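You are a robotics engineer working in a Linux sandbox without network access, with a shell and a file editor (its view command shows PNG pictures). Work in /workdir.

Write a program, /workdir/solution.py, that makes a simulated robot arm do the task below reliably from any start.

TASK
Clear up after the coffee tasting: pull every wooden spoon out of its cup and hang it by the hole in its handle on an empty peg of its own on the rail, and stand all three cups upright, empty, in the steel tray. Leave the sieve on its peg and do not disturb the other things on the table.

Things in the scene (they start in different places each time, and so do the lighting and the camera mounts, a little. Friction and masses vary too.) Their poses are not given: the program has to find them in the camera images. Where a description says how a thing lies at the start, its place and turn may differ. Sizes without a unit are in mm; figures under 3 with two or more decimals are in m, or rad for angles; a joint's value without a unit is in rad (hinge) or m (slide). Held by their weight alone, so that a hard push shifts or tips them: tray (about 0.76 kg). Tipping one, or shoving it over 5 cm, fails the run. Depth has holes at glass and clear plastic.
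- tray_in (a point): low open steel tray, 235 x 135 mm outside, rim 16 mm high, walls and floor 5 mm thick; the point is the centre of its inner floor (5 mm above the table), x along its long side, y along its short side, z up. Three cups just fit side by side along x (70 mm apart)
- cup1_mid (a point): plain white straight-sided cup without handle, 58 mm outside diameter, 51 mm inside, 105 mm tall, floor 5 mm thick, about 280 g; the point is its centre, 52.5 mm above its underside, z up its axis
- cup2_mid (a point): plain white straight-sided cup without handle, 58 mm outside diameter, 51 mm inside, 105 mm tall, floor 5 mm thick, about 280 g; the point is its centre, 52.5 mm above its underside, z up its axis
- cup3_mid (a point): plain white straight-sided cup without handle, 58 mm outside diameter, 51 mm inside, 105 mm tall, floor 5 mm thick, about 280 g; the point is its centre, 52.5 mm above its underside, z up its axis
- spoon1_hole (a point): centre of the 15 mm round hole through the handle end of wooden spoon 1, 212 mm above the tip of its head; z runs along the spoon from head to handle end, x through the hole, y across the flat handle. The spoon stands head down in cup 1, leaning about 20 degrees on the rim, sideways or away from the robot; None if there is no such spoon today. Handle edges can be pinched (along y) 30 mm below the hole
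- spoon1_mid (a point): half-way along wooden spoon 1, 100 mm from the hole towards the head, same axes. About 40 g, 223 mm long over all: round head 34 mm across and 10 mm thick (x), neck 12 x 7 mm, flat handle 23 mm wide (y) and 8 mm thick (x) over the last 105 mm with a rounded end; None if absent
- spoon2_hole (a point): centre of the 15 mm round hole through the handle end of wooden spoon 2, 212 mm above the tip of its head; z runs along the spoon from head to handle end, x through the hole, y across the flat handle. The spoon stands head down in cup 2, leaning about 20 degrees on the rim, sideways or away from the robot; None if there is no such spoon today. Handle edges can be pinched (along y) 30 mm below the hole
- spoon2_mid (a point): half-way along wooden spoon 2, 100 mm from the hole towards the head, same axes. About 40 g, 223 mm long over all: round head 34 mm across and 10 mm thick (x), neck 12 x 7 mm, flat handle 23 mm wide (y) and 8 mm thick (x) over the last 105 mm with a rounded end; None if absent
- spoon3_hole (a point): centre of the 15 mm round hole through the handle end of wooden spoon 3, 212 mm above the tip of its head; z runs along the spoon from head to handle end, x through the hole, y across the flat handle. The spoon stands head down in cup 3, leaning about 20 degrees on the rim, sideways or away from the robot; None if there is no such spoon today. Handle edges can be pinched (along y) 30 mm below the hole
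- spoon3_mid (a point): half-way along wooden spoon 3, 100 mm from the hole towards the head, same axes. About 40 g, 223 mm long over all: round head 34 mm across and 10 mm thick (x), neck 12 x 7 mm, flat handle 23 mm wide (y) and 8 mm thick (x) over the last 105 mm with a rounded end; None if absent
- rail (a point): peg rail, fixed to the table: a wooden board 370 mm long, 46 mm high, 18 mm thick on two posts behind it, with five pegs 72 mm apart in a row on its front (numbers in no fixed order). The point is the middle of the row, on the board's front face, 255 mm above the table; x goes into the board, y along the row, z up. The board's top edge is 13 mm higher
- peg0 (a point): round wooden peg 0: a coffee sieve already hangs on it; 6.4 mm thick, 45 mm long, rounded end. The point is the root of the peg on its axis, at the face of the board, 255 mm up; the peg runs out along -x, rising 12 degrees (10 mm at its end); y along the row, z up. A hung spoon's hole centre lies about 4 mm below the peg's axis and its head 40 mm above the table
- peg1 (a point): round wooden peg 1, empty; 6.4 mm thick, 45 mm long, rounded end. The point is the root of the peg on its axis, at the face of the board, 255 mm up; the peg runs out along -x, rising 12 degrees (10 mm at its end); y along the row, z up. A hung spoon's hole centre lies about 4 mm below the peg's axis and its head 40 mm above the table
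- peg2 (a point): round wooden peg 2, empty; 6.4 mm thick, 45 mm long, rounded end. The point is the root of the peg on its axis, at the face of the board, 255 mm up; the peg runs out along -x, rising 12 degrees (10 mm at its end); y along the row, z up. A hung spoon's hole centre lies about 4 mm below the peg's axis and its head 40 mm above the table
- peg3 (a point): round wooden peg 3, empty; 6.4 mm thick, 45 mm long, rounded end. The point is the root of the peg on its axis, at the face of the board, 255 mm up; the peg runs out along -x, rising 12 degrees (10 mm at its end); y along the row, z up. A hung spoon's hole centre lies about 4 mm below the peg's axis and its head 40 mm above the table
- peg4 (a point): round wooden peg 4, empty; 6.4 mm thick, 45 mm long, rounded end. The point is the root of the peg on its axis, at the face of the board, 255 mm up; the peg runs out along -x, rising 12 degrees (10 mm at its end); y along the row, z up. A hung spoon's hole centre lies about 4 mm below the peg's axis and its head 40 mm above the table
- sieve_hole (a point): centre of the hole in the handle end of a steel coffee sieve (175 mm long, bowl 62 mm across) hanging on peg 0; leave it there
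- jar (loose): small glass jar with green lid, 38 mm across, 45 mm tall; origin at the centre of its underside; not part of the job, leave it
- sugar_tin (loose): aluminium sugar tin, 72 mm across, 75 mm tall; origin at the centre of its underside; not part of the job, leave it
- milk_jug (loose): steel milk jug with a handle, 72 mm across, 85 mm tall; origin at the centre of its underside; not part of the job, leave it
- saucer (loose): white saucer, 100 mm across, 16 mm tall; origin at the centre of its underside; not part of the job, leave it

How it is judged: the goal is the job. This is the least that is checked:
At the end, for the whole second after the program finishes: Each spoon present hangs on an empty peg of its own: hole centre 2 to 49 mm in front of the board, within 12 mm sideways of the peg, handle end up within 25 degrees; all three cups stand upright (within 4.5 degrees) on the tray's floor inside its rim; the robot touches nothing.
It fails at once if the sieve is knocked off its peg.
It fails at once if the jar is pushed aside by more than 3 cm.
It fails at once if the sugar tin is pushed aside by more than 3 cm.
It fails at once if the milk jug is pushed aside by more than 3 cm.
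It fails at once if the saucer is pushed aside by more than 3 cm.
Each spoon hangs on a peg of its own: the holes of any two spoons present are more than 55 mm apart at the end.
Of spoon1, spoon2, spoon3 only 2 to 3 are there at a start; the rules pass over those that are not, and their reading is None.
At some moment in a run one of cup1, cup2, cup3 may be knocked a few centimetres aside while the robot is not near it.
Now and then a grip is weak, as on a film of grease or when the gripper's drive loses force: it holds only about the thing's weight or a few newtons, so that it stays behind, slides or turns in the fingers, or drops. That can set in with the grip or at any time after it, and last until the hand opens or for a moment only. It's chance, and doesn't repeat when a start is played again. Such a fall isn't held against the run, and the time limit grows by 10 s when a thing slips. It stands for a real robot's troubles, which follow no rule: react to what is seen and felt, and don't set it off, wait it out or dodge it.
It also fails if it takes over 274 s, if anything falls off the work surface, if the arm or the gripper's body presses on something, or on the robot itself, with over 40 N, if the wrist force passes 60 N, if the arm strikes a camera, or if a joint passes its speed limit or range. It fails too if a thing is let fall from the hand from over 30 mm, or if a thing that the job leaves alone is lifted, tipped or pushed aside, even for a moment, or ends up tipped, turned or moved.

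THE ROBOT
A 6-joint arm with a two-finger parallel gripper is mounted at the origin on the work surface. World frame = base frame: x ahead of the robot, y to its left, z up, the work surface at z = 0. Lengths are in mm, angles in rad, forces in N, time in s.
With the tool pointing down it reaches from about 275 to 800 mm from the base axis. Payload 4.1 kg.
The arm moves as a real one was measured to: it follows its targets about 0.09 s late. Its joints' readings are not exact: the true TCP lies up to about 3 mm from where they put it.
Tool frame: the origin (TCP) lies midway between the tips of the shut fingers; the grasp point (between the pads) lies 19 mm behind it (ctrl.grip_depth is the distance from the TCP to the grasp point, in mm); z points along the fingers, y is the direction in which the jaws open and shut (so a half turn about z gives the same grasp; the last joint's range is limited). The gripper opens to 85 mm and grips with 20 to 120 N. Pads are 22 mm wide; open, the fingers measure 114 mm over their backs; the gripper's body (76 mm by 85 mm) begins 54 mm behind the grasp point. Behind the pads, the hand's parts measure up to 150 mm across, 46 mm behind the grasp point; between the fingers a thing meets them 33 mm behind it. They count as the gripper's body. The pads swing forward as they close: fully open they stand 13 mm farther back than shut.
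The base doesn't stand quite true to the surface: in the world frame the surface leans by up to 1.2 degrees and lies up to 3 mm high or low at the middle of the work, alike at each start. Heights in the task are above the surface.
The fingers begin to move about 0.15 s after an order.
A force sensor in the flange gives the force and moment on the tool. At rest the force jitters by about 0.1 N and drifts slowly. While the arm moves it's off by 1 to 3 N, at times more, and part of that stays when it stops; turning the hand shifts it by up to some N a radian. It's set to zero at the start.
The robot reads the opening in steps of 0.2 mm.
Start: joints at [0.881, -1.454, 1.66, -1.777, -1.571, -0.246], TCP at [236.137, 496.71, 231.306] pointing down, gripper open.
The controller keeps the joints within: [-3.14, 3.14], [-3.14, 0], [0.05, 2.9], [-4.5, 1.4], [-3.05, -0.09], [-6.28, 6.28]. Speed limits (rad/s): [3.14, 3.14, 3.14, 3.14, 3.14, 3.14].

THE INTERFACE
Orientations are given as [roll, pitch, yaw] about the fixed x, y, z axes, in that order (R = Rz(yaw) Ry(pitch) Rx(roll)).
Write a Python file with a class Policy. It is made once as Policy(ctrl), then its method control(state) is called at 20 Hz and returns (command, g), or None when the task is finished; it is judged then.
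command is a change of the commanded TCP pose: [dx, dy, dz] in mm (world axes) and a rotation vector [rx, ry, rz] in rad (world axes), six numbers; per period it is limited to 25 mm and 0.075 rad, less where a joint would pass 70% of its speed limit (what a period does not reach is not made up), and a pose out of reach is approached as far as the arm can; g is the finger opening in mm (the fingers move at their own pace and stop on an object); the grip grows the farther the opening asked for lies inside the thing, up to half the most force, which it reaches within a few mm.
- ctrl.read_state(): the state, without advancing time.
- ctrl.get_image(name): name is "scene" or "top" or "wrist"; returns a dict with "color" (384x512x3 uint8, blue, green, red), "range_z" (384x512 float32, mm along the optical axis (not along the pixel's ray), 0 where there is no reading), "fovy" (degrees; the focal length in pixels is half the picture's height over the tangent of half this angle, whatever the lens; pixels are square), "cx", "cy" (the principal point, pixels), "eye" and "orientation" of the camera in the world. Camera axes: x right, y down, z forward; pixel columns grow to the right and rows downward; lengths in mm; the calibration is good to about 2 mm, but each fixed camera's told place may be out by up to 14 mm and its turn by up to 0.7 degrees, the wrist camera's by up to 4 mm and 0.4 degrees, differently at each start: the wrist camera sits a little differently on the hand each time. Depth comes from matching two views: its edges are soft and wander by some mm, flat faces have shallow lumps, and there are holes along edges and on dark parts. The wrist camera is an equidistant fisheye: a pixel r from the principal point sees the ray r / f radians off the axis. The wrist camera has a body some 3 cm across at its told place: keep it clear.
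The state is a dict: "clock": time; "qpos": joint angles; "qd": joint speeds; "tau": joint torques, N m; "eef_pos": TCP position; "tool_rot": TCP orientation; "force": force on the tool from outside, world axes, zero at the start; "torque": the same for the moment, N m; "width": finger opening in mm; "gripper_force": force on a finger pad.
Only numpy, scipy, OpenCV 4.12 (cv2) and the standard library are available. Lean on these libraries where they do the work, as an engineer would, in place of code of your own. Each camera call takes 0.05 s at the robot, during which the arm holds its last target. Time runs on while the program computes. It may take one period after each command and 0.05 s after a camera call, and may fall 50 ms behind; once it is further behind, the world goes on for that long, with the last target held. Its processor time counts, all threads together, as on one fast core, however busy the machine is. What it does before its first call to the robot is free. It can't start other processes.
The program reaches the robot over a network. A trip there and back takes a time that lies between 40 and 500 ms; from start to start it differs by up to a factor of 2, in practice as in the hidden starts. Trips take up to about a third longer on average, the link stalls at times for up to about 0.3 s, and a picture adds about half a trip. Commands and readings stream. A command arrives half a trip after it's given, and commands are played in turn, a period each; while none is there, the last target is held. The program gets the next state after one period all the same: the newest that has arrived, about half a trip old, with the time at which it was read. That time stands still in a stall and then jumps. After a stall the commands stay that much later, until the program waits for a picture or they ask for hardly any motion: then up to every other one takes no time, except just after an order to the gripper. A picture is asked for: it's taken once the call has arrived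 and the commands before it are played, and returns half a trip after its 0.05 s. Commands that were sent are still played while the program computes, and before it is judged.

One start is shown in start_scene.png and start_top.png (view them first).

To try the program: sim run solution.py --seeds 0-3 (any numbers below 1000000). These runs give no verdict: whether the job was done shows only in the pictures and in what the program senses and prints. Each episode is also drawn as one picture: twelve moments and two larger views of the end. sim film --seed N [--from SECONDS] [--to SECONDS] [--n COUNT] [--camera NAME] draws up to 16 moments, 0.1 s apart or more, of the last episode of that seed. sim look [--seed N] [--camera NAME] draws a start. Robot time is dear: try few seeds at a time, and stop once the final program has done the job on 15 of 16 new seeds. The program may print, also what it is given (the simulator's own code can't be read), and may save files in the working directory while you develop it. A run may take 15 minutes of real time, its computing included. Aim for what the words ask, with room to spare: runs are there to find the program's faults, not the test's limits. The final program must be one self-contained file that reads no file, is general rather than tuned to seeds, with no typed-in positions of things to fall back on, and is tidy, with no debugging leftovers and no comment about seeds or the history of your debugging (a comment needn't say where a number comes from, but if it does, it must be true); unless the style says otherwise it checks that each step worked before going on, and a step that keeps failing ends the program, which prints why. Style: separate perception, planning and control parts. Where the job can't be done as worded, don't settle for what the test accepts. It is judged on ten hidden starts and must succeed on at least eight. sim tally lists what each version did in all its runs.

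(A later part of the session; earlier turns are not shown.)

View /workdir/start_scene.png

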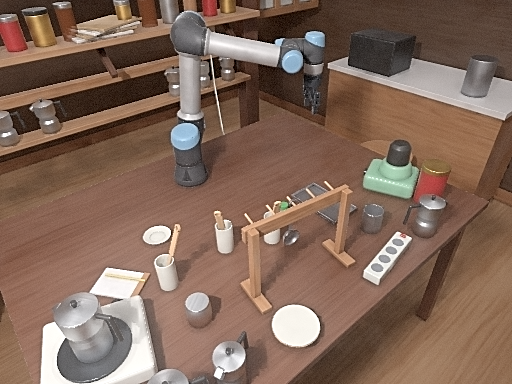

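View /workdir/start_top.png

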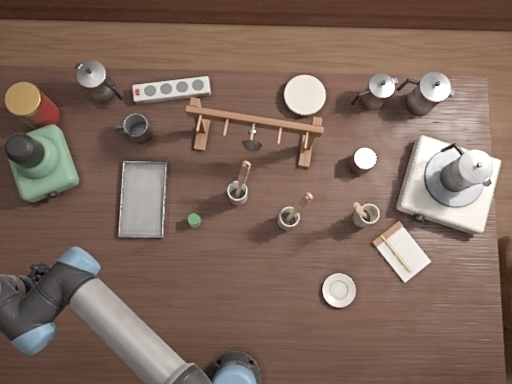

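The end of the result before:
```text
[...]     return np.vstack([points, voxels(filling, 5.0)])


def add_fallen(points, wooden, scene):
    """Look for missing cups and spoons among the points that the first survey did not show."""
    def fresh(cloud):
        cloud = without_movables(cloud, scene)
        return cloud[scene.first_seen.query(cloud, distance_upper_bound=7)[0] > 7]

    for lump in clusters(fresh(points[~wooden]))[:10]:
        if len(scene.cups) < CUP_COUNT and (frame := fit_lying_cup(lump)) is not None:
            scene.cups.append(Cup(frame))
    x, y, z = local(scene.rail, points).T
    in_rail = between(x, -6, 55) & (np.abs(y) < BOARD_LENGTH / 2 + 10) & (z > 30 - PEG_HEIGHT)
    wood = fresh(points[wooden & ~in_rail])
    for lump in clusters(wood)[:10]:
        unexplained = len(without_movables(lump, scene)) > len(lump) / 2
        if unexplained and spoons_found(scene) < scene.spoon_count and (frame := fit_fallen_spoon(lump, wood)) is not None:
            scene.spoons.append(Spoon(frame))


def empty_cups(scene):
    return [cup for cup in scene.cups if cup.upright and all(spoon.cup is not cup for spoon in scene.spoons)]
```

```bash
cd /workdir && sed -n 620,1225p solution.py
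```

```bash
cd /workdir && sed -n 1225,1801p solution.py
```

```text


def spoons_found(scene):
    return len(scene.spoons) + len(scene.hung)


def all_found(scene):
    return len(scene.cups) == CUP_COUNT and spoons_found(scene) >= scene.spoon_count


def read_scene(views, scene=None):
    """Build the scene from the survey's views, or bring an earlier one up to date."""
    points = np.vstack([levelled(view) for view in views])
    raised = (points[:, 2] > 2.5) & (norm(points[:, :2], axis=1) > BASE_ZONE)
    points, colours = points[raised], np.vstack([view.colours for view in views])[raised]
    if scene is None:
        rail = find_rail(points)
        scene = Scene(rail, find_tray(points), find_sieve_peg(points, rail))
    else:
        scene.tray = refine_tray(points, scene.tray)
    scene.cups = find_upright_cups(points)
    scene.spoons = [Spoon(frame, cup) for cup in scene.cups if (frame := find_standing_spoon(points, cup)) is not None]
    scene.hung = {peg: frame for peg in range(len(PEG_OFFSETS)) if peg != scene.sieve_peg
                  and (frame := find_hung_spoon(points, peg_root(scene.rail, peg))) is not None}
    if scene.first_seen and not all_found(scene):
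        add_fallen(points, is_wooden(colours), scene)
    seen = voxels(without_movables(points, scene), 5.0, min_count=3)
    scene.fixtures = filled_down(seen, scene.rail)
    if all_found(scene):
        scene.spoon_count = spoons_found(scene)
        scene.first_seen = scene.first_seen or cKDTree(seen)
    return scene


def track_cups(scene, view):
    """Update the upright cups in this view, and their spoons; returns the cups that were seen."""
    seen = []
    known = [cup for cup in scene.cups if cup.upright]
    found = find_upright_cups(view.points)
    pairs = sorted((norm(a.xy - b.xy), i, j) for i, a in enumerate(known) for j, b in enumerate(found))
    for distance, i, j in pairs:
        cup = known[i]
        if distance > 80 or cup in seen or found[j] is None:
            continue
        change = np.append(found[j].xy - cup.xy, 0)
        cup.frame, found[j] = found[j].frame, None
        seen.append(cup)
        for spoon in scene.spoons:
            if spoon.cup is cup:
                spoon.frame = shifted(spoon.frame, change)
    return seen


def track_spoon(scene, view, spoon):
    """Update a spoon from a close view; False if it is not there. If its cup is hidden, that moves with it."""
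    cup_seen = spoon.cup in track_cups(scene, view)
    frame = refind_spoon(view, spoon)
    if frame is None:
        return False
    if spoon.cup and not cup_seen:
        in_cup = [0, 0, HEAD_CENTRE + 35]
        change = apply(frame, in_cup) - apply(spoon.frame, in_cup)
        if norm(change) > 5:
            spoon.cup.frame = shifted(spoon.cup.frame, change * [1, 1, 0])
    spoon.frame = frame
    return True


# ====================================================================== planning

JOINT_LOW = np.array([-3.0, -3.0, 0.25, -4.4, -2.85, -6.2])
JOINT_HIGH = np.array([3.0, -0.15, 2.7, 1.3, -0.3, 6.2])
ARM_RADIUS = 56.0
CAMERA_PLACE = (83.0, -12.0, -143.0)

SPOON_OPENING = 48.0
PAD_SWING = 2.4                              # the pads come this much lower as they close on a spoon
PINCH_BELOW_HOLE, PINCH_BITE = 30.0, 12.0    # the bite is how far the fingertips reach past the handle's axis
PINCH_ANGLES = np.radians([59, 66, 52, 73])  # between the tool's axis and the spoon's, best first
FLAT_PINCH_ANGLES = np.radians([64, 58, 70])
FETCH_LIFT, FETCH_SPEED = 28.0, 150.0
HANG_LEAN = np.radians(5)
PEG_STANDOFF = 60.0
CUP_BITE = 40.0                              # fingertips this far below the rim
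CARRY_HEIGHT, CARRY_SPEED = TRAY_RIM + 10, 110.0
ROOM = 15.0                                  # clearance that is enough


def arm_posture(frames):
    """Inverse kinematics (elbow up) for tool poses (n, 4, 4): the joint angles, and the centres
    of spheres that cover the forearm and the wrist. Poses out of reach give NaN."""
    upper, fore, shoulder, sideways, wrist_link, tool_length = 425.0, 392.2, 162.5, 133.3, 99.7, 272.9
    axis = frames[:, :3, 2]
    wrist2 = frames[:, :3, 3] - tool_length * axis
    with np.errstate(invalid="ignore"):
        q1 = np.arctan2(wrist2[:, 1], wrist2[:, 0]) - np.arcsin(sideways / norm(wrist2[:, :2], axis=1))
        out = np.column_stack([np.cos(q1), np.sin(q1), 0 * q1])
        left = np.cross(UP, out)
        q5 = -np.arccos(np.sum(axis * left, axis=1))
        link = np.cross(axis, left)
        link /= norm(link, axis=1, keepdims=True)
        corner = wrist2 - wrist_link * link
        wrist1 = corner - sideways * left
        r, z = np.sum(wrist1 * out, axis=1), wrist1[:, 2] - shoulder
        q3 = np.arccos((r ** 2 + z ** 2 - upper ** 2 - fore ** 2) / (2 * upper * fore))
        q2 = -np.arctan2(z, r) - np.arctan2(fore * np.sin(q3), upper + fore * np.cos(q3))
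        q4 = -np.arctan2(link[:, 2], np.sum(link * out, axis=1)) - np.pi / 2 - q2 - q3
    camera_side = frames[:, :3, 0]
    q6 = np.arctan2(np.sum(np.cross(link, camera_side) * axis, axis=1), np.sum(link * camera_side, axis=1))
    elbow = upper * np.cos(q2)[:, None] * out + (shoulder - upper * np.sin(q2))[:, None] * UP
    forearm = np.linspace(wrist1, elbow, 9, axis=1)
    wrist = np.stack([wrist1 - 20 * left, wrist1 + 65 * left, corner - 15 * link, corner + 45 * link,
                      wrist2, wrist2 - 20 * axis], axis=1)
    return np.column_stack([q1, q2, q3, q4, q5, q6]), forearm, wrist


def hand_spheres(opening):
    """The hand as rows of x, y, z, radius in the tool frame."""
    half = opening / 2
    side = [(0, half + 5, -10, 10), (0, half + 5, -23, 10), (0, half + 7, -37, 12),
            (0, 24 + 0.65 * half, -55, 16), (0, 36 + 0.5 * half, -69, 18), (0, 44 + 0.35 * half, -87, 19),
            (0, 44 + 0.15 * half, -106, 19), (0, 4 + 0.85 * half, -60, 17), (21, 22, -92, 21), (-21, 22, -92, 21)]
    mirrored = [(x, -y, z, r) for x, y, z, r in side]
    centre = [(0, 0, -120, 44), (0, 0, -160, 44), (0, 0, -215, 48), (*CAMERA_PLACE, 30), (50, 0, -155, 22)]
    return np.array(side + mirrored + centre, float)


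def placed_spheres(frame, heights, radii):
    return np.column_stack([apply(frame, np.outer(heights, UP)), np.broadcast_to(radii, len(heights))])


def spoon_spheres(frame):
    heights = np.linspace(HEAD_CENTRE, 0, 14)
    return placed_spheres(frame, heights, np.where(heights < HEAD_CENTRE + 5, 15, 9))


def cup_spheres(frame):
    return placed_spheres(frame, np.linspace(CUP_RADIUS - 5, CUP_HEIGHT - CUP_RADIUS + 12, 4), CUP_RADIUS)


def cup_points(frame):
    angle, z = (a.ravel() for a in np.meshgrid(np.linspace(0, 2 * np.pi, 30), np.linspace(5, CUP_HEIGHT, 11)))
    return apply(frame, np.column_stack([CUP_RADIUS * np.cos(angle), CUP_RADIUS * np.sin(angle), z]))


def tray_points(frame):
    grid = np.mgrid[-115:116:5, -65:66:5, TRAY_RIM:TRAY_RIM + 1].reshape(3, -1).T
    return apply(frame, grid[np.abs(rim_distance(grid)) < 1])


class Space:
    """Clearance of the robot, and of what it carries, from the scene less the `ignored` cups and spoons."""
    FAR = 50.0

    def __init__(self, scene, ignored=(), with_tray=True):
        parts = [scene.fixtures] + [spoon_points(frame) for frame in scene.hung.values()]
        parts += [cup_points(cup.frame) for cup in scene.cups if cup not in ignored]
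        parts += [spoon_points(spoon.frame) for spoon in scene.spoons if spoon not in ignored]
        self.tree = cKDTree(np.vstack(parts + ([tray_points(scene.tray)] if with_tray else [])))

    def sphere_clearance(self, centres, radii):
        distance = self.tree.query(centres, distance_upper_bound=np.max(radii) + self.FAR)[0]
        return np.minimum(np.min(distance - radii, axis=-1), self.FAR)

    def clearances(self, frames, spheres):
        """The clearance at each tool pose; -inf where the arm cannot take it."""
        frames = np.reshape(frames, (-1, 4, 4))
        joints, forearm, wrist = map(np.nan_to_num, arm_posture(frames))
        in_range = np.where(between(joints, JOINT_LOW, JOINT_HIGH).all(axis=1), np.inf, -np.inf)
        hand = np.einsum("nij,kj->nki", frames[:, :3, :3], spheres[:, :3]) + frames[:, None, :3, 3]
        arm = np.concatenate([forearm, wrist], axis=1)
        from_forearm = np.min(norm(hand[:, :, None] - forearm[:, None], axis=3) - spheres[:, 3, None], axis=(1, 2))
        bulky = spheres[:, 3] > 11  # all but the fingertips, which may reach down to the table
        from_table = np.minimum((hand[..., 2] - spheres[:, 3])[:, bulky].min(axis=1), arm[..., 2].min(axis=1) - ARM_RADIUS)
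        return np.min([in_range, from_forearm - ARM_RADIUS, from_table, self.sphere_clearance(hand, spheres[:, 3]),
                       self.sphere_clearance(arm, ARM_RADIUS)], axis=0)

    def clearance(self, frames, spheres):
        return self.clearances(frames, spheres).min()

    def along(self, waypoints, spheres):
        """The least clearance on the straight moves through these tool poses."""
        return self.clearance(to_frames(knots_through(to_row(waypoints[0]), waypoints[1:])), spheres)


# ---- trajectories, as rows of x, y, z, roll, pitch, yaw

ROW_WEIGHTS = np.array([1, 1, 1, 200, 200, 200])  # makes a turn comparable with a distance


def to_row(frame, previous=None):
    """The pose as a row, its angles continuing from `previous` without winding up the last joint."""
    row = np.concatenate([frame[:3, 3], Rotation.from_matrix(frame[:3, :3]).as_euler("xyz")])
    if previous is not None:
        row[3:] = previous[3:] + wrap(row[3:] - previous[3:])
        if abs(row[5]) > 4.2 and abs(row[5] - previous[5]) > 0.6:
            row[5] = wrap(row[5])
    return row


def to_frames(rows):
    frames = np.tile(np.eye(4), (len(rows), 1, 1))
    frames[:, :3, :3] = Rotation.from_euler("xyz", rows[:, 3:]).as_matrix()
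    frames[:, :3, 3] = rows[:, :3]
    return frames


def knots_through(start, waypoints):
    """Closely spaced rows on the straight moves from `start` through the waypoints."""
    knots = [start]
    for frame in waypoints:
        end = to_row(frame, knots[-1])
        knots.extend(np.linspace(knots[-1], end, int(norm((end - knots[-1]) * ROW_WEIGHTS) / 15) + 2)[1:])
    return np.array(knots)


def trajectory(start, waypoints, speed, turn_rate=1.15, joint_rate=1.6):
    """One row per period through the waypoints, within the speed limits and with a soft start and stop."""
    knots = knots_through(start, waypoints)
    attitudes = Rotation.from_euler("xyz", knots[:, 3:])
    joint_steps = np.nan_to_num(wrap(np.diff(arm_posture(to_frames(knots))[0], axis=0)))
    spans = np.max([norm(np.diff(knots[:, :3], axis=0), axis=1) / speed,
                    (attitudes[1:] * attitudes[:-1].inv()).magnitude() / turn_rate,
                    np.abs(joint_steps).max(axis=1) / joint_rate], axis=0)
    times = np.concatenate([[0], np.cumsum(spans + 1e-6)])
    window = np.hanning(11 if speed > 100 else 7)
    ticks = PERIOD * np.arange(1 - len(window), np.ceil(times[-1] / PERIOD) + len(window) - 1)
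    return np.column_stack([np.convolve(np.interp(ticks, times, column), window / window.sum(), "valid")
                            for column in knots.T])[1:]


def at_height(frame, height):
    return shifted(frame, UP * max(0.0, height - frame[2, 3]))


def backed_off(frame, distance):
    return frame @ pose([0, 0, -distance])


def places_around(xy, distances):
    """Places near `xy`, nearest first, and at each distance those towards the robot first."""
    turns = np.arctan2(-xy[1], -xy[0]) + np.radians([0, 30, -30, 60, -60, 90, -90, 135, -135, 180])
    return [xy + distance * np.array([np.cos(turn), np.sin(turn)])
            for distance in distances for turn in (turns if distance else turns[:1])]


def search_route(space, start, goal, spheres, least):
    """Rows of a route that keeps a clearance of `least`, by RRT-Connect; None if none is found."""
    spread = np.array([60, 60, 60, 0.05, 0.2, 0.35])
    rng = np.random.default_rng(0)

    def advance(a, b):
        """How far the straight way from a to b is clear, and whether that is all the way."""
        rows = np.linspace(a, b, int(norm((b - a) * ROW_WEIGHTS) / 10) + 2)
        blocked = space.clearances(to_frames(rows), spheres) < least
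        return (rows[max(np.argmax(blocked) - 2, 0)], False) if blocked.any() else (b, True)

    def grow(tree, target):
        branch = tree[np.argmin(norm((np.array([branch[-1] for branch in tree]) - target) * ROW_WEIGHTS, axis=1))]
        end, arrived = advance(branch[-1], target)
        if arrived or norm((end - branch[-1]) * ROW_WEIGHTS) > 5:
            tree.append(branch + [end])
        return arrived

    trees = [[start]], [[goal]]
    for turn in range(400):
        tree, other = trees[turn % 2], trees[1 - turn % 2]
        grow(tree, tree[rng.integers(len(tree))][-1] + spread * (rng.normal(size=6) + [0, 0, 0.5, 0, 0, 0]))
        if grow(other, tree[-1][-1]):
            rest, route = trees[0][-1] + trees[1][-1][::-1], [start]
            while rest:
                last = next((k for k in range(len(rest))[::-1] if advance(route[-1], rest[k])[1]), 0)
                route, rest = route + [rest[last]], rest[last + 1:]
            return np.array(route[1:])
    return None


def plan_transit(space, start, goal, spheres, speed):
    """A trajectory to the goal: the quickest roomy one of straight and up-across-down, or, if those
    are blocked, a searched one. None if there is none."""
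    here = to_frames(start[None])[0]
    least = max(min(8, space.clearance([here, goal], spheres) - 2), -30)
    options = []
    for route in [[goal]] + [[at_height(here, z), at_height(goal, z), goal] for z in (190, 260, 330, 390, 450, 510)]:
        rows = trajectory(start, route, speed)
        room = space.clearances(to_frames(rows), spheres)
        if room.min() > least - 2:
            options.append((np.sum(1 + 25 * np.maximum(1 - room / 45, 0) ** 2), rows))
    if options:
        return min(options, key=lambda option: option[0])[1]
    route = search_route(space, start, to_row(goal, start), spheres, least)
    if route is None:
        return None
    return np.vstack([trajectory(a, to_frames(b[None]), min(speed, 150)) for a, b in zip([start, *route], route)])


def best_option(options, least=0.0, enough=ROOM):
    """From (clearance, value) pairs in order of preference: the first with enough room, else the
    roomiest. The value is None if none has more than `least`."""
    best = (least, None)
    for clearance, value in options:
        if clearance >= enough:
            return clearance, value
        if clearance > best[0]:
            best = (clearance, value)
    return best


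# ---- spoons

def tip_height(scene, tool):
    """Height of the lower corner of the shut pads above the table or the tray's floor."""
    corners = apply(tool, [[PAD_HALF_WIDTH, 0, 0], [-PAD_HALF_WIDTH, 0, 0]])
    return corners[:, 2].min() - floor_height(scene.tray, tool[:3, 3])


def pinch_pose(scene, spoon_frame, angle, below_hole=PINCH_BELOW_HOLE):
    """Tool pose that pinches the spoon's edges, as deep as what it lies on allows."""
    tool = spoon_frame @ tool_pose([0, 0, -below_hole], tilt=angle) @ pose([0, 0, PINCH_BITE])
    return backed_off(tool, max(1 - tip_height(scene, tool), 0) / max(-tool[2, 2], 0.3))


def look_pose(grasp):
    """Where the hand stops for a close look before it pinches."""
    return at_height(backed_off(grasp, 60), grasp[2, 3] + 68)


def pinch_room(space, grasp):
    if grasp[2, 2] > -0.3:
        return -np.inf
    return space.along([look_pose(grasp), backed_off(grasp, 40), grasp], hand_spheres(SPOON_OPENING))


def plan_lift(space, spoon, grasp):
    """Clearance and tool poses for lifting the gripped spoon. One in a cup is straightened as far as
    there is room, and drawn out with its head on the cup's axis, clear of the wall."""
    held = inv(grasp) @ spoon.frame
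    spheres = np.vstack([hand_spheres(HANDLE_WIDTH), spoon_spheres(held)[-5:]])
    if spoon.cup is None:
        poses = [shifted(grasp, 70 * UP)]
        return space.along([grasp, *poses], spheres), poses
    head = apply(spoon.frame, [0, 0, HEAD_CENTRE])
    to_upright = Rotation.align_vectors(UP, spoon.frame[:3, 2])[0]

    def options():
        for share in (1.0, 0.65, 0.3, 0.0):
            turned = pose([0, 0, 0], *(to_upright ** share).as_euler("xyz")) @ shifted(grasp, -head)
            poses = [shifted(turned, [*spoon.cup.xy, z]) for z in (head[2] + 45, CUP_HEIGHT + HEAD_RADIUS + 25)]
            yield space.along([grasp, *poses], spheres), poses

    return best_option(options(), enough=1.5 * ROOM)


def plan_pinch(scene, spoon):
    """Clearance and tool pose for pinching and lifting the spoon by its handle so that it can be hung."""
    space, frame = Space(scene, [spoon]), spoon.frame

    def options():
        for side in (0, np.pi):
            for angle in PINCH_ANGLES if frame[2, 2] > 0.4 else FLAT_PINCH_ANGLES:
                grasp = pinch_pose(scene, frame @ pose(yaw=side), angle)
                room = pinch_room(space, grasp)
                if room > 0:
                    yield min(room, plan_lift(space, spoon, grasp)[0]), grasp

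    return best_option(options())


def fetch_pinches(scene, space, frame):
    """The roomiest tool poses for pinching a fallen spoon anywhere; its round head can be pinched askew too."""
    spots = [(pose([0, 0, z]), 0) for z in (-120, -75, -150, -PINCH_BELOW_HOLE)]
    spots += [(pose([0, 0, HEAD_CENTRE], roll=turn), 6) for turn in np.radians([0, 20, -20, 40, -40])]
    options = []
    for spot, drawback in spots:
        grasps = [pinch_pose(scene, frame @ spot, angle, 0) @ pose(yaw=side)
                  for angle in np.radians([90, 105, 120, 70, 135]) for side in (0, np.pi)]
        room, grasp = max(((pinch_room(space, grasp), grasp) for grasp in grasps), key=lambda option: option[0])
        if room > 4:
            options.append((min(room, 20) - drawback, grasp))
    return [grasp for _, grasp in sorted(options, key=lambda option: -option[0])]


def open_places(scene, space, frame):
    """Poses near `frame` in which a spoon could lie flat with room to pinch its handle."""
    middle, body, places = pose([0, 0, HANDLE_START]), spoon_spheres(np.eye(4)), []
    for xy in places_around((frame @ middle)[:2, 3], (70, 130, 190, 250, 310, 370)):
        for yaw in np.radians(np.arange(0, 360, 30)):
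            flat = pose([*xy, HANDLE_THICKNESS / 2 + 1], pitch=np.pi / 2, yaw=yaw) @ inv(middle)
            centres = apply(flat, body[:, :3])
            if (between(norm(centres[:, :2], axis=1), BASE_ZONE + 30, 750).all() and not over_tray(scene.tray, centres).any()
                    and space.sphere_clearance(centres, body[:, 3]) > ROOM
                    and pinch_room(space, pinch_pose(scene, flat, FLAT_PINCH_ANGLES[0])) > ROOM):
                places.append(flat)
    return sorted(places, key=lambda flat: np.dot(gap(frame @ middle, flat @ middle), (1, 80)))


def plan_fetch(scene, spoon):
    """Tool poses for gripping a fallen spoon and for laying it in the open, or None."""
    space = Space(scene, [spoon])
    grasps = fetch_pinches(scene, space, spoon.frame)
    places = open_places(scene, space, spoon.frame) if grasps else []
    for grasp in grasps[:4]:
        held = inv(grasp) @ spoon.frame
        spheres = np.vstack([hand_spheres(HANDLE_WIDTH), spoon_spheres(held)])
        place = best_option(((pinch_room(space, flat @ inv(held)), flat @ inv(held)) for flat in places), 5)[1]
        if place is not None:
            start, goal = (shifted(frame, FETCH_LIFT * UP) for frame in (grasp, place))
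            if plan_transit(space, to_row(start), goal, spheres, FETCH_SPEED) is not None:
                return grasp, place
    return None


def plan_return(scene, tool, held):
    """Tool poses that lower the gripped spoon straight into an empty cup and lean it over; or None."""
    spheres = np.vstack([hand_spheres(SPOON_OPENING), spoon_spheres(held)[-5:]])
    from_head = pose([0, 0, -HEAD_CENTRE]) @ inv(held)

    def options():
        for cup in sorted(empty_cups(scene), key=lambda c: norm(c.xy - tool[:2, 3])):
            space = Space(scene, [cup])
            for yaw in (heading(tool), 0, 0.8, -0.8, 1.5, -1.5):
                tip = pose([*cup.xy, floor_height(scene.tray, cup.frame[:3, 3]) + HEAD_RADIUS], yaw=yaw)
                heads = [pose([0, 0, CUP_HEIGHT + 20]), pose([0, 0, CUP_FLOOR + 20]),
                         pose([-8, 0, CUP_FLOOR + 3], pitch=np.radians(14))]
                poses = [tip @ head @ from_head for head in heads]
                yield space.along(poses, spheres), poses

    return best_option(options())[1]


def on_peg(root, distance):
    """Pose of a spoon whose hole is on the peg's axis, `distance` in front of the board."""
    return root @ pose([-distance, 0, distance * np.tan(PEG_RISE)], pitch=HANG_LEAN)


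def off_peg(root, tool):
    """Where the hand withdraws to after letting go of a spoon."""
    return shifted(tool, root[:3, :3] @ [-65, 0, 30])


def thread_depth(held):
    """How near the board the hole may come before the fingertips do; None if the grip is unfit for hanging."""
    corners = np.array([[-PAD_HALF_WIDTH, 0, 0], [PAD_HALF_WIDTH, 0, 0]])
    reach = local(held @ pose(pitch=-HANG_LEAN), corners)[:, 0].max()
    angle = np.degrees(np.arccos(-held[2, 2]))
    return max(reach, 8) + 8 if 33 < angle < 80 and reach < 22 else None


def choose_peg(scene, held, near):
    """The nearest empty peg with room, if possible not next to the sieve nor over a fallen spoon; or None."""
    space = Space(scene)
    spheres = np.vstack([hand_spheres(HANDLE_WIDTH), spoon_spheres(held)[:-6]])
    taken = {scene.sieve_peg, *scene.hung}
    fallen = [apply(spoon.frame, [0, 0, HEAD_CENTRE])[:2] for spoon in scene.spoons if not spoon.cup]

    def cost(peg):
        place = peg_root(scene.rail, peg)[:2, 3]
        over_fallen = sum(max(200 - norm(place - head), 0) for head in fallen)
        return norm(place - near) + 300 * (abs(peg - scene.sieve_peg) == 1) + 8 * over_fallen

    def options():
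        for peg in sorted(set(range(len(PEG_OFFSETS))) - taken, key=cost):
            root = peg_root(scene.rail, peg)
            ready, half_on = (on_peg(root, distance) @ inv(held) for distance in (PEG_STANDOFF, 40))
            yield min(space.along([shifted(ready, 40 * UP), ready, half_on], spheres),
                      space.along([half_on, off_peg(root, half_on)], hand_spheres(SPOON_OPENING))), peg

    return best_option(options())[1]


# ---- cups

def slot_place(tray, slot):
    return apply(tray, [SLOT_OFFSETS[slot], 0, 0])[:2]


def slot_of(tray, cup):
    """The slot in which the cup stands, or None."""
    x, y, _ = local(tray, cup.frame[:3, 3])
    slot = int(np.argmin(np.abs(SLOT_OFFSETS - x)))
    return slot if cup.upright and abs(x - SLOT_OFFSETS[slot]) < 8 and abs(y) < 25 else None


def choose_cup(scene):
    """The next cup and its slot, or None: the empty cup nearest the tray goes to the farthest free slot."""
    slots = {cup: slot_of(scene.tray, cup) for cup in scene.cups}
    free = set(range(len(SLOT_OFFSETS))) - set(slots.values())
    waiting = [cup for cup in empty_cups(scene) if slots[cup] is None]
    if not waiting:
        return None
    cup = min(waiting, key=lambda c: norm(c.xy - scene.tray[:2, 3]))
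    if over_tray(scene.tray, cup.frame[:3, 3]):
        return cup, min(free, key=lambda slot: norm(slot_place(scene.tray, slot) - cup.xy))
    return cup, max(free, key=lambda slot: norm(slot_place(scene.tray, slot)))


def cup_grasp_pose(xy, yaw, underside=0.0):
    return tool_pose([*xy, underside + CUP_HEIGHT - CUP_BITE], yaw)


def room_from_above(space, xy, yaw):
    return space.along([cup_grasp_pose(xy, yaw, z) for z in (5, 130)], hand_spheres(FULLY_OPEN))


def open_from_above(space, xy, least):
    return any(room_from_above(space, xy, yaw) > least for yaw in np.radians(np.arange(0, 360, 30)))


def plan_cup_grasp(scene, cup, slot, earlier=None):
    """The hand's (yaw at the cup, yaw at the slot), or None. At the slot the jaws open across the tray.
    An `earlier` choice is kept while it is clear."""
    space, places = Space(scene, [cup]), (cup.xy, slot_place(scene.tray, slot))

    def room(yaws):
        return min(room_from_above(space, xy, yaw) for xy, yaw in zip(places, yaws))

    if earlier and room(earlier) > ROOM / 2:
        return earlier
    choices = ((yaw + turn, yaw) for turn in np.radians([0, 20, -20, 45, -45, 70, -70, 90, -90, 135, -135, 180])
               for yaw in heading(scene.tray) + np.array([0, np.pi]))
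    return best_option(((room(yaws), yaws) for yaws in choices), least=1)[1]


def plan_low_route(space, start, goal, spheres):
    """Corners (x, y) of the best way round the obstacles for the tool held like `goal`."""
    cell, ends = 10.0, np.array([start[:2, 3], goal[:2, 3]])
    corner = ends.min(axis=0) - 160
    shape = tuple(np.ceil((np.ptp(ends, axis=0) + 320) / cell).astype(int))
    nodes = np.indices(shape).reshape(2, -1).T * cell + corner
    offsets = apply(goal, spheres[:, :3]) - np.append(ends[1], 0)

    def room(places):
        centres = np.column_stack([places, np.zeros(len(places))])[:, None] + offsets
        return np.where(between(norm(places, axis=1), 300, 780), space.sphere_clearance(centres, spheres[:, 3]), -1)

    clearance = room(nodes)
    toll = 1 + 60 * np.clip(1 - clearance / 35, 0, 2) ** 2
    tree = cKDTree(nodes)
    a, b = tree.query_pairs(1.5 * cell, output_type="ndarray").T
    graph = sparse.csr_matrix((norm(nodes[a] - nodes[b], axis=1) * (toll[a] + toll[b]), (a, b)), (len(nodes),) * 2)
    first, last = tree.query(ends)[1]
    towards_goal = dijkstra(graph, directed=False, indices=last, return_predecessors=True)[1]
    chain = [first]
    while chain[-1] != last:
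        chain.append(towards_goal[chain[-1]])
    route = np.vstack([ends[0], nodes[chain[1:-1]], ends[1]])
    return cv2.approxPolyDP(np.float32(route), 0.6 * cell, False)[:, 0].astype(float)


def over_slot(tray, slot, yaw, held):
    """Tool pose that has the gripped cup at carrying height above the slot."""
    tool = cup_grasp_pose((0, 0), yaw, CARRY_HEIGHT)
    return shifted(tool, np.append(slot_place(tray, slot) - (tool @ held)[:2, 3], 0))


def plan_carry(scene, cup, start, held, goal):
    """Trajectory that takes the lifted cup to `goal`: low over the table and round things if there is
    such a way, else by any clear way. None if there is none."""
    space, here = Space(scene, [cup], with_tray=False), to_frames(start[None])[0]
    spheres = np.vstack([hand_spheres(2 * CUP_RADIUS), cup_spheres(held)])
    least = min(4, space.clearance([here, goal], spheres) - 2)
    shadow = placed_spheres(held, [12 - CARRY_HEIGHT], CUP_RADIUS)  # keeps the cup from passing over flat things
    corners = plan_low_route(space, here, goal, np.vstack([spheres[spheres[:, 2] > -150], shadow]))
    low = [shifted(goal, np.append(xy - goal[:2, 3], 0)) for xy in corners[1:-1]] + [goal]
    away = low[0][:3, 3] - here[:3, 3]
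    turning_later = [shifted(here, away * min(0.7, 50 / (norm(away) + 1e-6)))] + low
    for route in (low, turning_later):
        rows = trajectory(start, route, CARRY_SPEED)
        if space.clearance(to_frames(rows), spheres) > least:
            return rows
    return plan_transit(space, start, goal, spheres, CARRY_SPEED)


def next_leg(tray, start, rows):
    """The next part of a carry: up to just before the tray's rim or, from there, slowly the rest."""
    if over_tray(tray, start[:3], CUP_RADIUS + 35):
        return trajectory(start, to_frames(rows[::-2][::-1]), CARRY_SPEED / 2)
    stop = np.argmax(over_tray(tray, rows[:, :3], CUP_RADIUS + 12))
    return trajectory(start, to_frames(rows[stop::-2][::-1]), CARRY_SPEED)


def can_stand(scene, cup, xy):
    """Whether the cup can be stood at `xy`, clear of other things and of the tray's rim."""
    column = cup_spheres(pose([*xy, -12]))
    return Space(scene, [cup]).sphere_clearance(column[:, :3], column[:, 3]) > 1


def plan_slanted_grasp(scene, cup):
    """Tool pose that grips a cup near its rim at a slant to its axis, or None. It suits a cup on its
    side, which can then be stood up, and one that stands too near the rail to be gripped from above."""
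    space, hand = Space(scene, [cup]), hand_spheres(FULLY_OPEN)
    mouth = cup.frame @ pose([0, 0, CUP_HEIGHT - 14])
    if cup.upright:
        mouths = [mouth @ pose(yaw=heading(scene.rail) + turn) for turn in np.radians([0, 30, -30, 60, -60])]
    else:
        mouths = [pose_from_axes(mouth[:3, 3], mouth[:3, 2], -UP)]
    grasps = (frame @ tool_pose([0, 0, 0], tilt=angle) @ pose([0, 0, 14], yaw=side)
              for angle in np.radians([48, 58, 38, 68]) for frame in mouths for side in (0, np.pi))
    return best_option(((space.along([backed_off(grasp, 90), grasp, shifted(grasp, 20 * UP)], hand), grasp)
                        for grasp in grasps), least=3)[1]


def plan_standing_place(scene, cup, held):
    """Tool pose that stands the gripped cup on a free part of the table, or None."""
    space, hand = Space(scene, [cup]), hand_spheres(FULLY_OPEN)
    distances = (60, 120, 180) if cup.upright else (0, 60, 120, 180)
```

```text
    distances = (60, 120, 180) if cup.upright else (0, 60, 120, 180)
    unturned = heading(cup.frame @ inv(held)) - heading(inv(held))

    def options():
        for xy in places_around(apply(cup.frame, [0, 0, CUP_HEIGHT / 2])[:2], distances):
            free = space.sphere_clearance(np.array([[*xy, 10], [*xy, 70]]), CUP_RADIUS) > ROOM
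            if free and not over_tray(scene.tray, np.append(xy, 0)) and open_from_above(space, xy, 1.5 * ROOM):
                for turn in np.radians([0, 45, -45, 90, -90, 180]):
                    tool = pose([*xy, 0], yaw=unturned + turn) @ inv(held)
                    yield space.along([shifted(tool, 20 * UP), tool, backed_off(tool, 60)], hand), tool

    return best_option(options(), least=3)[1]


# ======================================================================= control

TOUCH_LEAD = 0.9


class Arm:
    """Motion, gripper and camera. Methods that take time are generators of controller commands."""

    def __init__(self, ctrl):
        self.ctrl = ctrl
        self.state = ctrl.read_state()
        self.to_table = np.eye(4)
        self.row = to_row(self.measured())
        self.opening = FULLY_OPEN
        self.gripping = False
        self.camera_shift = None

    @property
    def pose(self):
        return pose(self.row[:3], *self.row[3:])

    def measured(self):
        return self.to_table @ pose(self.state["eef_pos"], *self.state["tool_rot"])

    def level(self, surface):
        """From now on work in the frame of `surface`."""
        self.row = to_row(inv(surface) @ self.pose, self.row)
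        self.to_table = inv(surface) @ self.to_table

    def step_to(self, row):
        before = self.pose
        self.row = np.array(row)
        after, to_world = self.pose, self.to_table[:3, :3].T
        turn = Rotation.from_matrix(after[:3, :3] @ before[:3, :3].T).as_rotvec()
        yield np.concatenate([to_world @ (after[:3, 3] - before[:3, 3]), to_world @ turn]), self.opening

    def hold(self, seconds):
        end = self.state["clock"] + seconds
        while self.state["clock"] < end:
            yield np.zeros(6), self.opening

    def settle(self, guard=None):
        """Wait for the arm to reach its target; False if `guard` trips first."""
        deadline = self.state["clock"] + 1.2
        yield np.zeros(6), self.opening
        while self.state["clock"] < deadline:
            yield np.zeros(6), self.opening
            if guard and guard():
                return False
            distance, angle = gap(self.measured(), self.pose)
            if distance < 0.9 and angle < 0.004 and np.abs(self.state["qd"]).max() < 0.02:
                return True
        if gap(self.measured(), self.pose)[0] > 3:
            self.row = to_row(self.measured(), self.row)
            raise StepFailed("the arm did not reach its target")
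        return True

    def force_guard(self, limit):
        """A test for a force that rises faster than the sensor's offset drifts."""
        offset, recent = self.state["force"].copy(), []

        def tripped():
            recent.append(self.state["force"] - offset)
            offset[:] += 0.03 * recent[-1]
            return norm(np.mean(recent[-2:], axis=0)) > limit

        return tripped

    def load_guard(self):
        """A test for a grip that weakens, or a carried weight that leaves the hand."""
        lifts = [self.state["force"][2]]

        def tripped():
            lifts.append(self.state["force"][2])
            return not self.grip_is_firm() or (len(lifts) > 6 and np.mean(lifts[-3:]) - np.median(lifts[-25:-3]) > 1.9)

        return tripped

    def play(self, rows, guard):
        """Play a trajectory; returns the rows played and whether it ended before `guard` tripped."""
        played = [self.row]
        for row in rows:
            yield from self.step_to(row)
            played.append(self.row)
            if guard():
                return played, False
        return played, (yield from self.settle(guard))

    def follow(self, rows, limit=14.0):
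        """Play a trajectory. On contact, back up to where that began and return False."""
        played, completed = yield from self.play(rows, self.force_guard(limit))
        if not completed:
            now = to_row(self.measured(), self.row)
            reached = np.argmin(norm((np.array(played) - now) * ROW_WEIGHTS, axis=1))
            for row in [self.row] + played[max(reached - 3, 0):][::-1]:
                yield from self.step_to(row)
            yield from self.settle()
        return completed

    def carry(self, rows, watch_load):
        """Play a trajectory with a heavy thing in the hand, stopping at once if something feels wrong."""
        contact, slip = self.force_guard(8), self.load_guard()
        _, completed = yield from self.play(rows, lambda: contact() or (watch_load and slip()))
        if not completed:
            yield from self.settle()

    def try_move(self, *waypoints, speed=150.0, limit=14.0):
        return (yield from self.follow(trajectory(self.row, waypoints, speed), limit))

    def move(self, *waypoints, speed=150.0, limit=14.0):
        if not (yield from self.try_move(*waypoints, speed=speed, limit=limit)):
            raise StepFailed("unexpected contact")

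    def touch_down(self, most, cancelled=lambda: False):
        """Go down, by `most` at most, until something is touched. The target never leads the arm's last
        known place by much, so a late reading cannot make it press hard."""
        touched, lowest = self.force_guard(2.3), self.row[2] - most
        sag = self.row[2] - self.measured()[2, 3]
        deadline = self.state["clock"] + 2 + most / 2
        while self.row[2] > lowest and self.state["clock"] < deadline and not (touched() or cancelled()):
            lead = self.measured()[2, 3] + sag - self.row[2]
            yield from self.step_to(self.row - np.array([0, 0, np.clip(TOUCH_LEAD - lead, 0, 0.3), 0, 0, 0]))
        yield from self.step_to(self.row + np.array([0, 0, 1.2 * TOUCH_LEAD, 0, 0, 0]))
        yield from self.settle()

    def grip(self, opening):
        """Order a finger opening and wait until the fingers have moved and stopped."""
        before, self.opening, self.gripping = self.state["width"], opening, False
        yield from self.hold(0.25)
        for _ in range(20):
            width = self.state["width"]
            yield from self.hold(0.09)
            arrived = abs(width - opening) < 1.5 or (opening < before and before - width > 2)
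            if arrived and abs(self.state["width"] - width) < 0.3:
                break

    def holds_something(self):
        return self.gripping and self.state["width"] > self.opening + 3

    def grip_is_firm(self):
        return self.state["gripper_force"] > 25

    def let_go(self, opening, distance=60.0):
        yield from self.grip(opening)
        yield from self.move(backed_off(self.pose, distance))

    def close_on(self, size):
        """Grip a thing of this width; let go again and fail if it does not feel right."""
        before = self.opening
        yield from self.grip(max(size - 9, 0))
        width, force = self.state["width"], self.state["gripper_force"]
        if abs(width - size) > 4.5 or not self.grip_is_firm():
            yield from self.let_go(before)
            raise StepFailed(f"bad grip: {width:.0f} mm and {force:.0f} N on a thing {size:.0f} mm wide")
        self.gripping = True

    def put_down_here(self, opening):
        """Lower what the hand still holds until it touches, then let go."""
        yield from self.touch_down(self.pose[2, 3], cancelled=lambda: not self.holds_something())
        yield from self.let_go(opening)

    def look(self):
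        """A view from the wrist camera. The first one, with the hand open, also calibrates its mount."""
        image = self.ctrl.get_image("wrist")
        if self.camera_shift is None:
            self.camera_shift = camera_correction(image, inv(self.to_table) @ self.pose)
        camera = shifted(self.to_table @ told_camera(image), self.pose[:3, :3] @ self.camera_shift)
        return make_view(image, camera, self.pose, self.state["width"])


# ======================================================================= the job

# Viewpoints that cover the table in front of the robot, and further ones for when a thing is missing.
SURVEY_POSES = [tool_pose([400, 270, 400], tilt=0.35), tool_pose([400, 0, 400], tilt=0.35),
                tool_pose([400, -280, 400], tilt=0.35), tool_pose([520, 0, 400], tilt=0.8)]
SEARCH_POSES = [tool_pose([680, -180, 400], tilt=0.4), tool_pose([680, 180, 400], tilt=0.4),
                tool_pose([320, 180, 380]), tool_pose([320, -180, 380])]
MAX_FAILURES = 5


def required(value, trouble):
    if value is None:
        raise StepFailed(trouble)
    return value


class Job:
    """The sequence of steps. Each checks its result; after a failure the scene is surveyed anew."""

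    def __init__(self, arm):
        self.arm = arm
        self.scene = None

    def log(self, text):
        print(f"{self.arm.state['clock']:6.1f} s  {text}")

    def run(self):
        failures, survey = Counter(), (self.survey,)
        step = survey
        while step:
            action, *arguments = step
            name = action.__name__.replace("_", " ")
            try:
                yield from action(*arguments)
            except StepFailed as failure:
                failures[name] += 1
                self.log(f"{name} failed: {failure}")
                if failures[name] >= MAX_FAILURES:
                    self.log(f"giving up: {name} failed {MAX_FAILURES} times")
                    return
                if self.arm.holds_something():
                    self.log("giving up: what the hand holds cannot be put down")
                    return
                step = survey
            else:
                step = self.next_step() or (None if step is survey else survey)
        self.log("done: the spoons hang on the rail and the cups stand in the tray")

    def next_step(self):
        """Spoons come first, fallen ones before hung ones crowd the rail. A spoon that cannot be
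        reached or hung yet waits until the empty cups have been cleared away."""
        scene = self.scene
        fallen = [spoon for spoon in scene.spoons if not spoon.cup]
        for spoon in fallen:
            if plan_pinch(scene, spoon)[0] > ROOM / 2:
                return self.hang_spoon, spoon
            if plan := plan_fetch(scene, spoon):
                return self.fetch_spoon, spoon, *plan
        for cup in scene.cups:
            if not cup.upright and (plan_slanted_grasp(scene, cup) is not None or not (scene.spoons or choose_cup(scene))):
                return self.restand_cup, cup
        standing = {spoon: plan_pinch(scene, spoon) for spoon in scene.spoons if spoon.cup}
        for spoon in sorted(standing, key=lambda s: (-min(standing[s][0], ROOM), -s.frame[0, 3])):
            room, grasp = standing[spoon]
            if room > ROOM / 3 and choose_peg(scene, inv(grasp) @ spoon.frame, spoon.cup.xy) is not None:
                return self.hang_spoon, spoon
        if choice := choose_cup(scene):
            cup, slot = choice
            reachable = open_from_above(Space(scene, [cup]), cup.xy, ROOM / 3)
            return (self.move_cup, cup, slot) if reachable else (self.restand_cup, cup)
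        for spoon, (room, _) in standing.items():
            if room <= ROOM / 3 and plan_slanted_grasp(scene, spoon.cup) is not None:
                return self.restand_cup, spoon.cup
        return (self.hang_spoon, scene.spoons[0]) if scene.spoons else None

    def transit(self, goal, load=np.empty((0, 4)), ignored=(), speed=330.0):
        arm = self.arm
        spheres = np.vstack([hand_spheres(max(arm.opening, arm.state["width"])), load])
        rows = plan_transit(Space(self.scene, ignored), arm.row, goal, spheres, speed)
        if not (yield from arm.follow(required(rows, "no clear way for the arm"))):
            raise StepFailed("unexpected contact on the way")

    def survey(self):
        arm = self.arm
        if self.scene is None:
            yield from arm.move(at_height(arm.pose, 330), speed=250)
        else:
            yield from self.transit(at_height(SURVEY_POSES[0], arm.pose[2, 3]))
        arm.opening = FULLY_OPEN
        views = yield from self.sweep(SURVEY_POSES)
        if self.scene is None:
            surface = fit_surface(np.vstack([view.points[::8] for view in views]))
            arm.level(surface)
            views = [view.moved(inv(surface)) for view in views]
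        scene = self.scene = read_scene(views, self.scene)
        if len(scene.cups) <= CUP_COUNT and not all_found(scene):
            read_scene(views + (yield from self.sweep(SEARCH_POSES)), scene)
        fallen = sum(not cup.upright for cup in scene.cups) + sum(not spoon.cup for spoon in scene.spoons)
        placed = sum(slot_of(scene.tray, cup) is not None for cup in scene.cups)
        self.log(f"survey: {placed} of {len(scene.cups)} cups in the tray, "
                 f"{len(scene.hung)} of {spoons_found(scene)} spoons hung, {fallen} things fallen")
        if not all_found(scene):
            raise StepFailed(f"expected {CUP_COUNT} cups and at least {scene.spoon_count} spoons")

    def sweep(self, poses):
        views = []
        for frame in poses:
            yield from self.arm.move(frame, speed=350)
            views.append(self.arm.look())
        return views

    # ---- spoons

    def hang_spoon(self, spoon):
        arm, scene = self.arm, self.scene
        grasp = yield from self.sight_spoon(spoon)
        lift = required(plan_lift(Space(scene, [spoon]), spoon, grasp)[1], "no room to lift the spoon")
        held = inv(grasp) @ spoon.frame
        yield from self.pinch(spoon, grasp)
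        yield from self.lift_spoon(spoon, lift)
        try:
            held = self.check_spoon(arm.look())
            if not arm.grip_is_firm():
                raise StepFailed("the grip on the spoon is weak")
            for _ in range(3):
                required(thread_depth(held), "the spoon has shifted too far in the fingers")
                peg = required(choose_peg(scene, held, arm.pose[:2, 3]), "no room at any empty peg")
                root = peg_root(scene.rail, peg)
                yield from self.transit(on_peg(root, PEG_STANDOFF) @ inv(held), spoon_spheres(held), speed=250)
                if (yield from self.thread(root)):
                    break
                held = self.check_spoon(arm.look())
            else:
                raise StepFailed("the spoon does not go on the peg")
        except StepFailed:
            yield from self.return_spoon(held)
            raise
        yield from self.release_on_peg(peg)

    def sight_spoon(self, spoon):
        """Look at the spoon from close by; returns the tool pose for pinching its handle."""
        arm, scene = self.arm, self.scene
        arm.opening = SPOON_OPENING
        grasp = required(plan_pinch(scene, spoon)[1], "no room to pinch the spoon")
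        for _ in range(3):
            yield from self.transit(look_pose(grasp))
            if not track_spoon(scene, arm.look(), spoon):
                raise StepFailed("the spoon is no longer where it was")
            grasp = required(plan_pinch(scene, spoon)[1], "no room to pinch the spoon")
            if is_near(look_pose(grasp), arm.pose, 20, 0.3):
                return grasp
        raise StepFailed("the spoon keeps moving")

    def pinch(self, spoon, grasp):
        """Close the fingers on the spoon's edges; if it lies flat, feel for the surface first."""
        arm, scene = self.arm, self.scene
        if tip_height(scene, grasp) > 5:
            yield from arm.move(backed_off(grasp, 40), grasp, speed=90, limit=8)
        else:
            yield from arm.move(backed_off(grasp, 40), shifted(grasp, 3 * UP), speed=60, limit=8)
            yield from arm.touch_down(11)
            yield from arm.move(shifted(arm.pose, PAD_SWING * UP), speed=20, limit=25)
        yield from arm.close_on(spoon_width(local(spoon.frame, grasp[:3, 3])[2]))

    def lift_spoon(self, spoon, poses):
        arm, grasp = self.arm, self.arm.pose
        if not (yield from arm.try_move(*poses, speed=100, limit=9 if spoon.cup else 25)):
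            yield from arm.try_move(grasp, speed=40, limit=5)
            yield from arm.let_go(SPOON_OPENING)
            raise StepFailed("the spoon is stuck")
        self.scene.spoons.remove(spoon)

    def check_spoon(self, view):
        if not self.arm.holds_something():
            raise StepFailed("the spoon slipped out of the fingers")
        return required(measure_held_spoon(view), "the spoon is not seen in the fingers")

    def thread(self, root):
        """Line the hole up with the peg, both seen in one picture, and slide it on; True if it is on."""
        arm = self.arm
        for _ in range(4):
            view = arm.look()
            held, root = self.check_spoon(view), measure_peg(view, root)
            depth = thread_depth(held)
            if depth is None:
                return False
            lined_up = on_peg(root, PEG_STANDOFF) @ inv(held)
            if is_near(lined_up, arm.pose, 2.5, 0.05):
                break
            yield from arm.move(lined_up, speed=60)
        else:
            return False
        yield from arm.try_move(lined_up, on_peg(root, depth) @ inv(held), speed=35, limit=5)
        held = measure_held_spoon(arm.look(), root)
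        if held is not None:
            x, y, z = local(root @ pose(pitch=PEG_RISE), (arm.pose @ held)[:3, 3])
            if -x < PEG_LENGTH - 13 and np.hypot(y, z) < HOLE_RADIUS - 0.5:
                yield from arm.try_move(shifted(arm.pose, -UP * np.clip(z + 2.5, 0, 3)), speed=20, limit=5)
                return True
        if not arm.holds_something():
            raise StepFailed("the spoon slipped out of the fingers")
        yield from arm.move(lined_up, speed=50)
        return False

    def release_on_peg(self, peg):
        arm, scene = self.arm, self.scene
        root = peg_root(scene.rail, peg)
        yield from arm.grip(SPOON_OPENING - 8)
        yield from arm.move(off_peg(root, arm.pose), speed=100)
        frame = required(find_hung_spoon(arm.look().points, root), "the spoon is not on its peg")
        scene.hung[peg] = frame
        self.log(f"spoon hung, {-local(scene.rail, frame[:3, 3])[0]:.0f} mm in front of the board")

    def return_spoon(self, held):
        """Stand the spoon in an empty cup, if it is still in the hand, so that it can be gripped afresh."""
        arm = self.arm
        if arm.holds_something():
            seen = measure_held_spoon(arm.look())
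            held = held if seen is None else seen
            poses = required(plan_return(self.scene, arm.pose, held), "no cup to put the spoon back in")
            yield from self.transit(poses[0], spoon_spheres(held), speed=200)
            seen = measure_held_spoon(arm.look())
            if seen is not None:
                poses = [frame @ held @ inv(seen) for frame in poses]
            across = (poses[0] @ held)[:3, 0] * [1, 1, 0]
            for offset in (0, -20, 20):  # the head may meet the rim if the spoon's angle is misjudged
                route = [shifted(frame, offset * across) for frame in poses]
                if not arm.holds_something() or (yield from arm.try_move(*route, speed=50, limit=4)):
                    break
                if arm.pose[2, 3] < route[1][2, 3] + 40:
                    break
                yield from arm.move(route[0], speed=60)
        yield from arm.let_go(SPOON_OPENING)

    def fetch_spoon(self, spoon, grasp, place):
        """Bring a fallen spoon whose handle cannot be reached out into the open."""
        arm = self.arm
        arm.opening = SPOON_OPENING
        held = inv(grasp) @ spoon.frame
        yield from self.transit(look_pose(grasp), speed=250)
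        track_cups(self.scene, arm.look())
        yield from self.pinch(spoon, grasp)
        try:
            yield from arm.move(shifted(grasp, FETCH_LIFT * UP), speed=60, limit=25)
            if not (arm.holds_something() and arm.grip_is_firm()):
                raise StepFailed("the grip on the spoon is weak")
            yield from self.transit(shifted(place, FETCH_LIFT * UP), spoon_spheres(held), [spoon], FETCH_SPEED)
            if not arm.holds_something():
                raise StepFailed("the spoon slipped out of the fingers")
            yield from arm.try_move(shifted(place, 6 * UP), speed=30, limit=4)
        except StepFailed:
            yield from arm.put_down_here(SPOON_OPENING)
            raise
        yield from arm.put_down_here(SPOON_OPENING)
        spoon.frame = shifted(place @ held, -UP)
        self.log("fallen spoon laid in the open")

    # ---- cups

    def move_cup(self, cup, slot):
        arm, scene = self.arm, self.scene
        yaw = yield from self.grip_cup(cup, slot)
        try:
            view, held = yield from self.carry_cup(cup, slot, yaw)
            scene.tray = refine_tray(view.points, scene.tray)
        except StepFailed:
            yield from self.abandon_cup()
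            raise
        yield from self.set_cup_down(view, held, slot_place(scene.tray, slot))
        cup.frame = pose([*slot_place(scene.tray, slot), 0])
        if cup not in track_cups(scene, arm.look()) or slot_of(scene.tray, cup) != slot:
            raise StepFailed("the cup does not stand in its place in the tray")
        self.log(f"cup placed, {norm(cup.xy - slot_place(scene.tray, slot)):.1f} mm from the middle of its place")

    def grip_cup(self, cup, slot):
        """Look at the cup from above, then grip it; returns the hand's yaw for the slot."""
        arm, scene = self.arm, self.scene
        arm.opening = FULLY_OPEN
        yaws = required(plan_cup_grasp(scene, cup, slot), "no room to grip the cup")
        for _ in range(3):
            yield from self.transit(cup_grasp_pose(cup.xy, yaws[0], 120))
            view = arm.look()
            if cup not in track_cups(scene, view):
                raise StepFailed("the cup is no longer where it was")
            if find_standing_spoon(view.points, cup) is not None:
                raise StepFailed("the cup is not empty")
            yaws = required(plan_cup_grasp(scene, cup, slot, yaws), "no room to grip the cup")
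            if is_near(cup_grasp_pose(cup.xy, yaws[0], 120), arm.pose, 15, 0.1):
                break
        else:
            raise StepFailed("the cup keeps moving")
        grasp = cup_grasp_pose(cup.xy, yaws[0], floor_height(scene.tray, cup.frame[:3, 3]))
        yield from arm.move(shifted(grasp, 70 * UP), grasp, speed=130, limit=8)
        yield from arm.close_on(2 * CUP_RADIUS)
        return yaws[1]

    def carry_cup(self, cup, slot, yaw):
        """Lift the cup and take it above its slot, checking it at the tray's rim and whenever it feels odd.
        Returns the last view and the cup's pose in the tool frame."""
        arm, scene = self.arm, self.scene
        gripped = required(measure_held_cup(arm.look()), "the cup is not seen in the fingers")
        yield from arm.move(cup_grasp_pose(arm.pose[:2, 3], heading(arm.pose), CARRY_HEIGHT), speed=60, limit=25)
        raised = 0.0
        for _ in range(6):
            view = arm.look()
            held = required(measure_held_cup(view) if arm.holds_something() else None, "the cup slipped out of the fingers")
            frame, goal = arm.pose @ held, shifted(over_slot(scene.tray, slot, yaw, held), raised * UP)
            if is_near(goal, arm.pose, 5, 0.05):
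                return view, held
            cup.frame = pose([*frame[:2, 3], 0])
            track_cups(scene, view)
            secure = arm.grip_is_firm() and is_near(held, gripped, 5, 0.08)
            if not secure:
                if frame[2, 3] < TRAY_RIM - 6 or can_stand(scene, cup, cup.xy):
                    raise StepFailed("the cup is slipping in the fingers")
                if not raised:  # it cannot be put down here, so it has to be eased over the rim
                    raised = np.clip(held[2, 3] - gripped[2, 3], 3, 10)
                    yield from arm.move(shifted(arm.pose, raised * UP), speed=30, limit=45)
                    goal = shifted(goal, raised * UP)
            rows = required(plan_carry(scene, cup, arm.row, held, goal), "no clear way to the tray")
            yield from arm.carry(next_leg(scene.tray, arm.row, rows), watch_load=secure)
        raise StepFailed("the cup does not get to the tray")

    def set_cup_down(self, view, held, xy):
        """Stand the gripped cup upright at `xy`, let go and rise."""
        arm = self.arm
        floor = floor_height(self.scene.tray, np.append(xy, 0))
        around = view.points[(norm(view.points[:, :2] - xy, axis=1) < 60) & (np.abs(view.points[:, 2] - floor) < 4)]
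        floor = np.median(around[:, 2]) if len(around) > 50 else floor
        now = arm.pose @ held
        down = pose([*xy, floor], yaw=heading(now)) @ inv(held)
        if now[2, 3] > floor + 4:
            yield from arm.try_move(at_height(down, arm.pose[2, 3]), shifted(down, 3 * UP), speed=40, limit=6)
        yield from arm.touch_down(6)
        yield from arm.let_go(FULLY_OPEN, 125)

    def abandon_cup(self):
        """Stand the cup where it is, if it is still in the hand, so that it can be gripped afresh."""
        arm = self.arm
        view = arm.look()
        held = measure_held_cup(view)
        if held is None:
            yield from arm.put_down_here(FULLY_OPEN)
        else:
            yield from self.set_cup_down(view, held, (arm.pose @ held)[:2, 3])

    def restand_cup(self, cup):
        """Take a fallen or hemmed-in cup at a slant and stand it where it can be gripped from above."""
        arm, scene = self.arm, self.scene
        arm.opening = FULLY_OPEN
        grasp = required(plan_slanted_grasp(scene, cup), "no room to grip the cup")
        for _ in range(3):
            yield from self.transit(backed_off(grasp, 90))
            view = arm.look()
            if not cup.upright:
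                cup.frame = required(refind_lying_cup(view, cup), "the cup is no longer where it was")
            elif cup not in track_cups(scene, view):
                raise StepFailed("the cup is no longer where it was")
            grasp = required(plan_slanted_grasp(scene, cup), "no room to grip the cup")
            if is_near(backed_off(grasp, 90), arm.pose, 20, 0.25):
                break
        else:
            raise StepFailed("the cup keeps moving")
        held = inv(grasp) @ cup.frame
        place = required(plan_standing_place(scene, cup, held), "no room to stand the cup")
        inside = [spoon for spoon in scene.spoons if spoon.cup is cup]
        load = np.vstack([cup_spheres(held), *(spoon_spheres(inv(grasp) @ spoon.frame) for spoon in inside)])
        yield from arm.move(backed_off(grasp, 60), grasp, speed=80, limit=8)
        yield from arm.close_on(2 * CUP_RADIUS)
        try:
            yield from arm.move(shifted(grasp, 20 * UP), speed=60, limit=30)
            yield from self.transit(shifted(place, 20 * UP), load, [cup, *inside], speed=120)
            if not arm.holds_something():
                raise StepFailed("the cup slipped out of the fingers")
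            yield from arm.try_move(shifted(place, 8 * UP), speed=20, limit=5)
        except StepFailed:
            yield from arm.put_down_here(FULLY_OPEN)
            raise
        yield from arm.put_down_here(FULLY_OPEN)
        cup.frame = pose([*(place @ held)[:2, 3], 0])
        for spoon in inside:
            spoon.frame = place @ inv(grasp) @ spoon.frame
        self.log("cup stood in the open")


class Policy:
    def __init__(self, ctrl):
        self.arm = Arm(ctrl)
        self.commands = Job(self.arm).run()

    def control(self, state):
        self.arm.state = state
        return next(self.commands, None)
```

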